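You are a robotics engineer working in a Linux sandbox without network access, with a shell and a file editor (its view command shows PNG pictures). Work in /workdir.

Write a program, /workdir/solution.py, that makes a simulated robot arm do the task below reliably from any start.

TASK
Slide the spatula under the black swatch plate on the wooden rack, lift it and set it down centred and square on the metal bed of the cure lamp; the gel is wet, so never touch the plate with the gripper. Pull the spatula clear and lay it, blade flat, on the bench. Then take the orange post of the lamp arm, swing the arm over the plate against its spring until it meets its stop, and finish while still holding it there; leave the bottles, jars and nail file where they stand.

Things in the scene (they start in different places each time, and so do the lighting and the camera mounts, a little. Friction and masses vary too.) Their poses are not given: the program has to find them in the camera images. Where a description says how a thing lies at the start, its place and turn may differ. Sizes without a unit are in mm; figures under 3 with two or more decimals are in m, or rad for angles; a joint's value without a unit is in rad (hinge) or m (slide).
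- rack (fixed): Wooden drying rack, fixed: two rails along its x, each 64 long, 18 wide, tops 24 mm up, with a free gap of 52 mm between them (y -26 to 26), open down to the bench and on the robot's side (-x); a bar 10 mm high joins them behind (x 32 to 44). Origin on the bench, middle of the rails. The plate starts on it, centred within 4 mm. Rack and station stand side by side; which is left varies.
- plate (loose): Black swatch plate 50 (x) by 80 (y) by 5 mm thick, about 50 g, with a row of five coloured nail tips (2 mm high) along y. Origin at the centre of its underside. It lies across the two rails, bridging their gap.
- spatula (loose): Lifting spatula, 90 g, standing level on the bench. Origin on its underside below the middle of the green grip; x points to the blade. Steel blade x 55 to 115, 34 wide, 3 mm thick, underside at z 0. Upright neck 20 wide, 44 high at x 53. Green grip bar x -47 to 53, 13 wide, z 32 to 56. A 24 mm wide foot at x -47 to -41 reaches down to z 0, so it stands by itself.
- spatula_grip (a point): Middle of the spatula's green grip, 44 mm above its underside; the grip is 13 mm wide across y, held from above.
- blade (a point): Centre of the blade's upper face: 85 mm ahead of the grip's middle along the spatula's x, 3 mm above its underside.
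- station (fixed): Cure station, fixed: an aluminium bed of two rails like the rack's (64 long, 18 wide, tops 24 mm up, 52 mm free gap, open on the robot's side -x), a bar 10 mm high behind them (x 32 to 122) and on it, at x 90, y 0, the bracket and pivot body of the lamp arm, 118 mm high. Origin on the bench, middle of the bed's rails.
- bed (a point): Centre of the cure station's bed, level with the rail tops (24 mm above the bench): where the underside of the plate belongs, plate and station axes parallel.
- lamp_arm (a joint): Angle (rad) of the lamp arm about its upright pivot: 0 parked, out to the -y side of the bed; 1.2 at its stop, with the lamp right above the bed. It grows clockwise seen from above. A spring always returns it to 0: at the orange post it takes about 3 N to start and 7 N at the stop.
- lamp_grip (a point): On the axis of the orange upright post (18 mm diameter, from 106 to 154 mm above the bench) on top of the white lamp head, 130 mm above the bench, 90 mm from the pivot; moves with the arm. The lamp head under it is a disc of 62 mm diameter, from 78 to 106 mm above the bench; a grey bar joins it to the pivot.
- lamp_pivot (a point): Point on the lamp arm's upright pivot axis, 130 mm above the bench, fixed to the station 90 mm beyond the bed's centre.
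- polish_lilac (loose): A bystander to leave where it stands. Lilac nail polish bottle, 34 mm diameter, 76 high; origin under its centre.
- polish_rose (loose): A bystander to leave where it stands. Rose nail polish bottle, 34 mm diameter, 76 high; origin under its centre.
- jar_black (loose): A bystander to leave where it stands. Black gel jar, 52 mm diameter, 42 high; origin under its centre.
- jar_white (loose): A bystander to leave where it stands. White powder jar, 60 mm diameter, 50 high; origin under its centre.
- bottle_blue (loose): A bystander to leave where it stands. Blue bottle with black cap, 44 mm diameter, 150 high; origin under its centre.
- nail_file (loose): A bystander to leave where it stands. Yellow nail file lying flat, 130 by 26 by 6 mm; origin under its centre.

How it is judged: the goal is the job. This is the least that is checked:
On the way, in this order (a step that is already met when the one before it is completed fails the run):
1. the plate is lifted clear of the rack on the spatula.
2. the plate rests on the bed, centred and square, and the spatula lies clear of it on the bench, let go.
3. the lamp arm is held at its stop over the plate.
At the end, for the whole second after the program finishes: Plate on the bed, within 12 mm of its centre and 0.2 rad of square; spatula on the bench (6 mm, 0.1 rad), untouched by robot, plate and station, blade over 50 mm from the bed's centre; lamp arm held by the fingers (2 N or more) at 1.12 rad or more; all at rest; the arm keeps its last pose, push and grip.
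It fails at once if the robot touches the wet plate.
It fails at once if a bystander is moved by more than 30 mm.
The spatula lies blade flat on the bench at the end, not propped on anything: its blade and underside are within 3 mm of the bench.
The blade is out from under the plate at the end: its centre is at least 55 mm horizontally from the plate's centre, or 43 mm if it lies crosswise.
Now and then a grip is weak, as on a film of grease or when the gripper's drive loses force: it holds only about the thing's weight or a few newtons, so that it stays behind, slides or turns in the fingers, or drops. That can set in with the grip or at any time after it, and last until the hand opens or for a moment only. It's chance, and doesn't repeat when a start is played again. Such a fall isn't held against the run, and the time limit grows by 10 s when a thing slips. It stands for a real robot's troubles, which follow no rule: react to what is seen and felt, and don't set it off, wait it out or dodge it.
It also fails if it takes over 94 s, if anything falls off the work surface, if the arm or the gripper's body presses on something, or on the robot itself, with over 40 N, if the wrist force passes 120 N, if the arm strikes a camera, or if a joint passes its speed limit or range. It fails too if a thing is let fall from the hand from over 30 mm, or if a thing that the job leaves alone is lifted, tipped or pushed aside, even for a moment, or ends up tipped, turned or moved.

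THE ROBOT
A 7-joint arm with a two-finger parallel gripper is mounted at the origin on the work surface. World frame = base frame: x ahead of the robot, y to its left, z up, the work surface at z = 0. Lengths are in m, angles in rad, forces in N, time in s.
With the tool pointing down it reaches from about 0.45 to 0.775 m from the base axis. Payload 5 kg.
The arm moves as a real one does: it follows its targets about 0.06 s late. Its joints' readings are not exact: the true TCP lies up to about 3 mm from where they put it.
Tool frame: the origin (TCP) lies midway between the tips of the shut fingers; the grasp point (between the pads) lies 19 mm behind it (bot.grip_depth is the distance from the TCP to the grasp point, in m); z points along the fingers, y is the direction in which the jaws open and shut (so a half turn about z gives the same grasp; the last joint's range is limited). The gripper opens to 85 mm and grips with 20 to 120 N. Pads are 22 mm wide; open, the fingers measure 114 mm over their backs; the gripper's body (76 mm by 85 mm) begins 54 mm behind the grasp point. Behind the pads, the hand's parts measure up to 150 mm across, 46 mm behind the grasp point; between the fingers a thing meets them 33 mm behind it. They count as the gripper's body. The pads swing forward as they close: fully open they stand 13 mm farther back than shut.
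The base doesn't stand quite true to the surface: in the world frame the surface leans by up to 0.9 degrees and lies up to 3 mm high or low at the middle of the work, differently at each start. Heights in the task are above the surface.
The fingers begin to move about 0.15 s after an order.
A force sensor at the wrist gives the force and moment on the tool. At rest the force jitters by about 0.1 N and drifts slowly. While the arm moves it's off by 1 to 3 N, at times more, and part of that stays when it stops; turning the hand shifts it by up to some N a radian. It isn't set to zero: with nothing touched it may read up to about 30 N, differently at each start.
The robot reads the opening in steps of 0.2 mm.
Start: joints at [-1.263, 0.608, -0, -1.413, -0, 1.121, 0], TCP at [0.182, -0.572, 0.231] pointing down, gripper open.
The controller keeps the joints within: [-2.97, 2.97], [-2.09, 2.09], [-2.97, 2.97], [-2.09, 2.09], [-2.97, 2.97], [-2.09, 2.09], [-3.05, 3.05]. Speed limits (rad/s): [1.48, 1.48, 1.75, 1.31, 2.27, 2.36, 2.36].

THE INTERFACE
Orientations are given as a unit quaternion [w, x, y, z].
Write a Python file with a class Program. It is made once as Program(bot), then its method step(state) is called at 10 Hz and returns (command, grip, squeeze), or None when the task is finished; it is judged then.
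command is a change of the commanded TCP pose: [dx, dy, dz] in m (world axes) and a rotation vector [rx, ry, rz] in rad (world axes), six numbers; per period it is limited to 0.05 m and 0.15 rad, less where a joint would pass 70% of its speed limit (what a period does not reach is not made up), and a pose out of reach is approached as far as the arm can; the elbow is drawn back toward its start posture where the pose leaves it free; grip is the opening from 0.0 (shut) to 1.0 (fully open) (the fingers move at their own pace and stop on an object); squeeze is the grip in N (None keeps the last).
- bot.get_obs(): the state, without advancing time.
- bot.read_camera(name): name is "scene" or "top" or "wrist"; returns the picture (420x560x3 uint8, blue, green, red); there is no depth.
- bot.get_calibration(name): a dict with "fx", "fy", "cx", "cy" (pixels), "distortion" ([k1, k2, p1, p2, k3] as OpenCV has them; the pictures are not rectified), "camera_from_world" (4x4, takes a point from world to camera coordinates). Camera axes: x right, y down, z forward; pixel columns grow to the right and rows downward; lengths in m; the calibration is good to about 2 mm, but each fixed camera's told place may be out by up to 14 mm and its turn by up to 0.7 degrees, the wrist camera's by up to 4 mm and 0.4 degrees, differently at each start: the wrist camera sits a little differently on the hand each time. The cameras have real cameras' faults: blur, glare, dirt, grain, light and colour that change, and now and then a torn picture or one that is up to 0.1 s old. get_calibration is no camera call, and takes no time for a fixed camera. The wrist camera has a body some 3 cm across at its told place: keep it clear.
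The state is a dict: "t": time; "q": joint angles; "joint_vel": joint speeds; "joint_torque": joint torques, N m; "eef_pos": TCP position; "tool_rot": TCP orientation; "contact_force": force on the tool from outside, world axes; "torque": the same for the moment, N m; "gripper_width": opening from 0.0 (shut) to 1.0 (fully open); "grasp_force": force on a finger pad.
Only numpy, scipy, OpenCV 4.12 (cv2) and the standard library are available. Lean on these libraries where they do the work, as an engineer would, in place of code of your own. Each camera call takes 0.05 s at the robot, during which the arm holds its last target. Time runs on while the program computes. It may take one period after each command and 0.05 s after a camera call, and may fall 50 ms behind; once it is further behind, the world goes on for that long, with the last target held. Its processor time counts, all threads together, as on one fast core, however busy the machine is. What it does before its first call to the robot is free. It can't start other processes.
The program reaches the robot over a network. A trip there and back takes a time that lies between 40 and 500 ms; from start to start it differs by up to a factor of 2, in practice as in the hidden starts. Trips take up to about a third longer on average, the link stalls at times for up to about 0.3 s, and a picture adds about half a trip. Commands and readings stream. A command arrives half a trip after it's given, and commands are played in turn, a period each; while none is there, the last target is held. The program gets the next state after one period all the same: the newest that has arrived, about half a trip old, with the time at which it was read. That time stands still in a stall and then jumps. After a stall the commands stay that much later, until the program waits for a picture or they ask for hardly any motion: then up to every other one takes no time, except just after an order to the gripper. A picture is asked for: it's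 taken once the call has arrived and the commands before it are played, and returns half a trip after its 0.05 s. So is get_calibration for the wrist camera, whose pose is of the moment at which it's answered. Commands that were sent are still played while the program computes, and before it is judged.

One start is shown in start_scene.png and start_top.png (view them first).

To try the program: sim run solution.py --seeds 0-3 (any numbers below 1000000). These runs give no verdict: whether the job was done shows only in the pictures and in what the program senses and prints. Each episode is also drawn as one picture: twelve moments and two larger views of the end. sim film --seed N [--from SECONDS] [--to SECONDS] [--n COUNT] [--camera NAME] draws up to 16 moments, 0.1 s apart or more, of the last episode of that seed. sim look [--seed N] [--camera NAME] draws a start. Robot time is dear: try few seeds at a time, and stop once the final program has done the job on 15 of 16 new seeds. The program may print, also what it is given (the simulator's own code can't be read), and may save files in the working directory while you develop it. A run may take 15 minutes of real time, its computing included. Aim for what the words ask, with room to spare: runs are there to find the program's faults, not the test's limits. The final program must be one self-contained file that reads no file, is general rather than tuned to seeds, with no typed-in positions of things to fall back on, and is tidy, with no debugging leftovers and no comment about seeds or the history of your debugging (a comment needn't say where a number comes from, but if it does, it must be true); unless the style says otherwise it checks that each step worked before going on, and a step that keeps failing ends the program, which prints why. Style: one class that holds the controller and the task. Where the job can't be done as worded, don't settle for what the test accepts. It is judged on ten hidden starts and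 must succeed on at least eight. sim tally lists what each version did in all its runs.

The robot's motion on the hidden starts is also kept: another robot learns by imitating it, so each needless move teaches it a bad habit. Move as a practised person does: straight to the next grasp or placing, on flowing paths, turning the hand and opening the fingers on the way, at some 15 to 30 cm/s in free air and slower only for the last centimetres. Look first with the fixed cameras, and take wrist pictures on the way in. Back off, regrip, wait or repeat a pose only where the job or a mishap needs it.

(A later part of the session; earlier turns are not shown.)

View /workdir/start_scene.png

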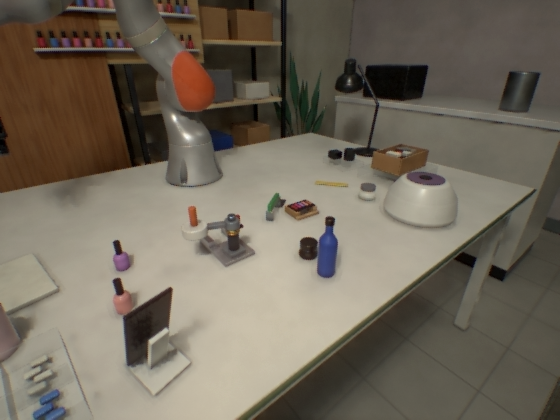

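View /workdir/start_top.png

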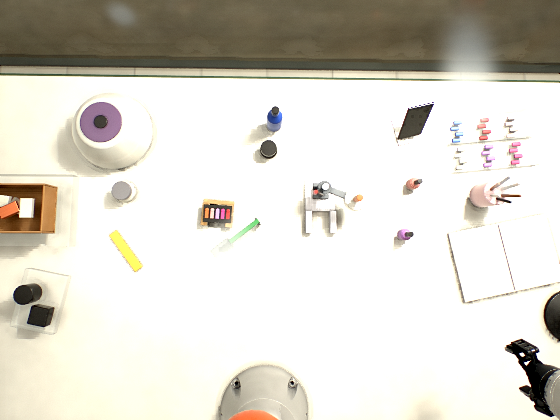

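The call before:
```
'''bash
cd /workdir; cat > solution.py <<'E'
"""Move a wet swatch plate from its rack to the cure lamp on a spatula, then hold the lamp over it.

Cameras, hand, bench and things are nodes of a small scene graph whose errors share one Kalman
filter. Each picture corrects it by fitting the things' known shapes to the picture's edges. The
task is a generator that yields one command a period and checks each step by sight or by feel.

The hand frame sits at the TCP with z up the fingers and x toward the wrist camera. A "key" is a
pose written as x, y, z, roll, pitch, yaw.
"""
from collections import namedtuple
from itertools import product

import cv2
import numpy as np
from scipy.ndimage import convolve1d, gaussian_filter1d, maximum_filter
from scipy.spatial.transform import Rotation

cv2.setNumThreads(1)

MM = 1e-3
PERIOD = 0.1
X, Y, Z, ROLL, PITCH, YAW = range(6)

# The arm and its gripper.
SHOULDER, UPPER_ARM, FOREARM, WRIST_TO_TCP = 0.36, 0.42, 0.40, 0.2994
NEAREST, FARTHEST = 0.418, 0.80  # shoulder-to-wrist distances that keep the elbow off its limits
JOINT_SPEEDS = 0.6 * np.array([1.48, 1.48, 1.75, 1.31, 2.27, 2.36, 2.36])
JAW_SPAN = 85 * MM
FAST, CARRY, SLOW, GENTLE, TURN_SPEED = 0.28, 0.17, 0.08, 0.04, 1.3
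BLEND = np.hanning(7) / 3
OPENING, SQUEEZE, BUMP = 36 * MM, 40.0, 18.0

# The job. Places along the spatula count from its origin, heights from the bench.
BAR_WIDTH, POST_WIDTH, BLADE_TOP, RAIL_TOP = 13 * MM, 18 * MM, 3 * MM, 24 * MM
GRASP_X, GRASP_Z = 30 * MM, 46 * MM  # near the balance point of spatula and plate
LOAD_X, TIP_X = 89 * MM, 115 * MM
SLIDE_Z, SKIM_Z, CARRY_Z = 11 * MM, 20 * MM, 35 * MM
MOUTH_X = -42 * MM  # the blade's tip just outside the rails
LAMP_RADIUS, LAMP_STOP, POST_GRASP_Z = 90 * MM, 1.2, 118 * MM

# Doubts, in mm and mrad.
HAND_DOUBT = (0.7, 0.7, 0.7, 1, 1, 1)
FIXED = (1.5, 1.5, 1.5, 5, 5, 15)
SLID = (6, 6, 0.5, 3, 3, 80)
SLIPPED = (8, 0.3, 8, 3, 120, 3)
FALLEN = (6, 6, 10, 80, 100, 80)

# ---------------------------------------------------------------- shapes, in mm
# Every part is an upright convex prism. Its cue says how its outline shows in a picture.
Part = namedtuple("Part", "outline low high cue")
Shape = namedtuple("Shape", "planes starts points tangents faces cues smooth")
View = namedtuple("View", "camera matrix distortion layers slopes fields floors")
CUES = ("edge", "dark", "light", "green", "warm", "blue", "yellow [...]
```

```text
0 t 22.7 looks 6 len 2.24 lift 57 strain 0.4 q7 2.90 cpu 0.60 clear station -7.0@14.2 [-0.132 -0.062  0.8  ] ok
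1 t 20.9 looks 6 len 2.03 lift 35 strain 0.0 q7 1.48 cpu 0.06 clear station -7.0@12.8 [-0.157  0.    -0.   ] ok
2 t 21.6 looks 6 len 1.94 lift 64 strain 0.0 q7 2.85 cpu 0.70 clear station -7.0@13.5 [-0.157  0.     0.   ] ok
3 t 21.5 looks 6 len 1.89 lift 35 strain 0.0 q7 2.14 cpu 0.05 clear station -7.0@13.4 [-0.157  0.     0.   ] ok
4 t 20.3 looks 6 len 1.90 lift 35 strain 0.0 q7 1.51 cpu 0.04 clear station -7.0@12.2 [-0.157 -0.     0.   ] ok
5 t 27.2 looks 7 len 2.47 lift 37 strain 0.0 q7 2.84 cpu 0.78 clear station -7.0@19.0 [-0.157  0.    -0.   ] ok
6 t 22.0 looks 6 len 2.24 lift 35 strain 0.0 q7 1.43 cpu 0.43 clear station -7.0@13.9 [-0.157  0.    -0.   ] ok
7 t 21.0 looks 6 len 1.82 lift 35 strain 0.0 q7 1.99 cpu 0.04 clear station -7.0@12.9 [-0.157 -0.    -0.   ] ok
8 t 20.8 looks 6 len 2.03 lift 35 strain 0.0 q7 1.37 cpu 0.05 clear station -7.0@12.7 [-0.157 -0.    -0.   ] ok
9 t 20.3 looks 6 len 1.96 lift 59 strain 0.0 q7 1.15 cpu 0.50 clear station -7.0@12.2 [-0.157  0.     0.   ] ok
10 t 21.0 looks 6 len 2.09 lift 35 strain 0.0 q7 1.72 cpu 0.28 clear station -7.0@12.9 [-0.157 -0.     0.   ] ok
Traceback (most recent call last):
  File "/workdir/dev/dry.py", line 35, in <module>
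    c=time.process_time();r=p.step(dict(t=t,gripper_width=w,grasp_force=40*(p.opening==0),joint_vel=np.zeros(7)));t+=.1;cpu=max(cpu,time.process_time()-c)
                            ~~~~~~^^^^^^^^^^^^^^^^^^^^^^^^^^^^^^^^^^^^^^^^^^^^^^^^^^^^^^^^^^^^^^^^^^^^^^^^^^^^^^^
  File "/workdir/solution.py", line 289, in step
    return next(self.task, None)
  File "/workdir/solution.py", line 297, in run
    yield from self.retry(self.move_plate, self.recover_spatula, 5)
  File "/workdir/solution.py", line 305, in retry
    yield from recover()
  File "/workdir/solution.py", line 471, in recover_spatula
    if self.find(view, "spatula", 0, FALLEN) and self.locate_plate(view):
       ~~~~~~~~~^^^^^^^^^^^^^^^^^^^^^^^^^^^^
  File "/workdir/solution.py", line 956, in find
    bench, mark = self.pose("bench", view.camera), np.multiply(mark, MM)
                                     ^^^^^^^^^^^
AttributeError: 'NoneType' object has no attribute 'camera'
```

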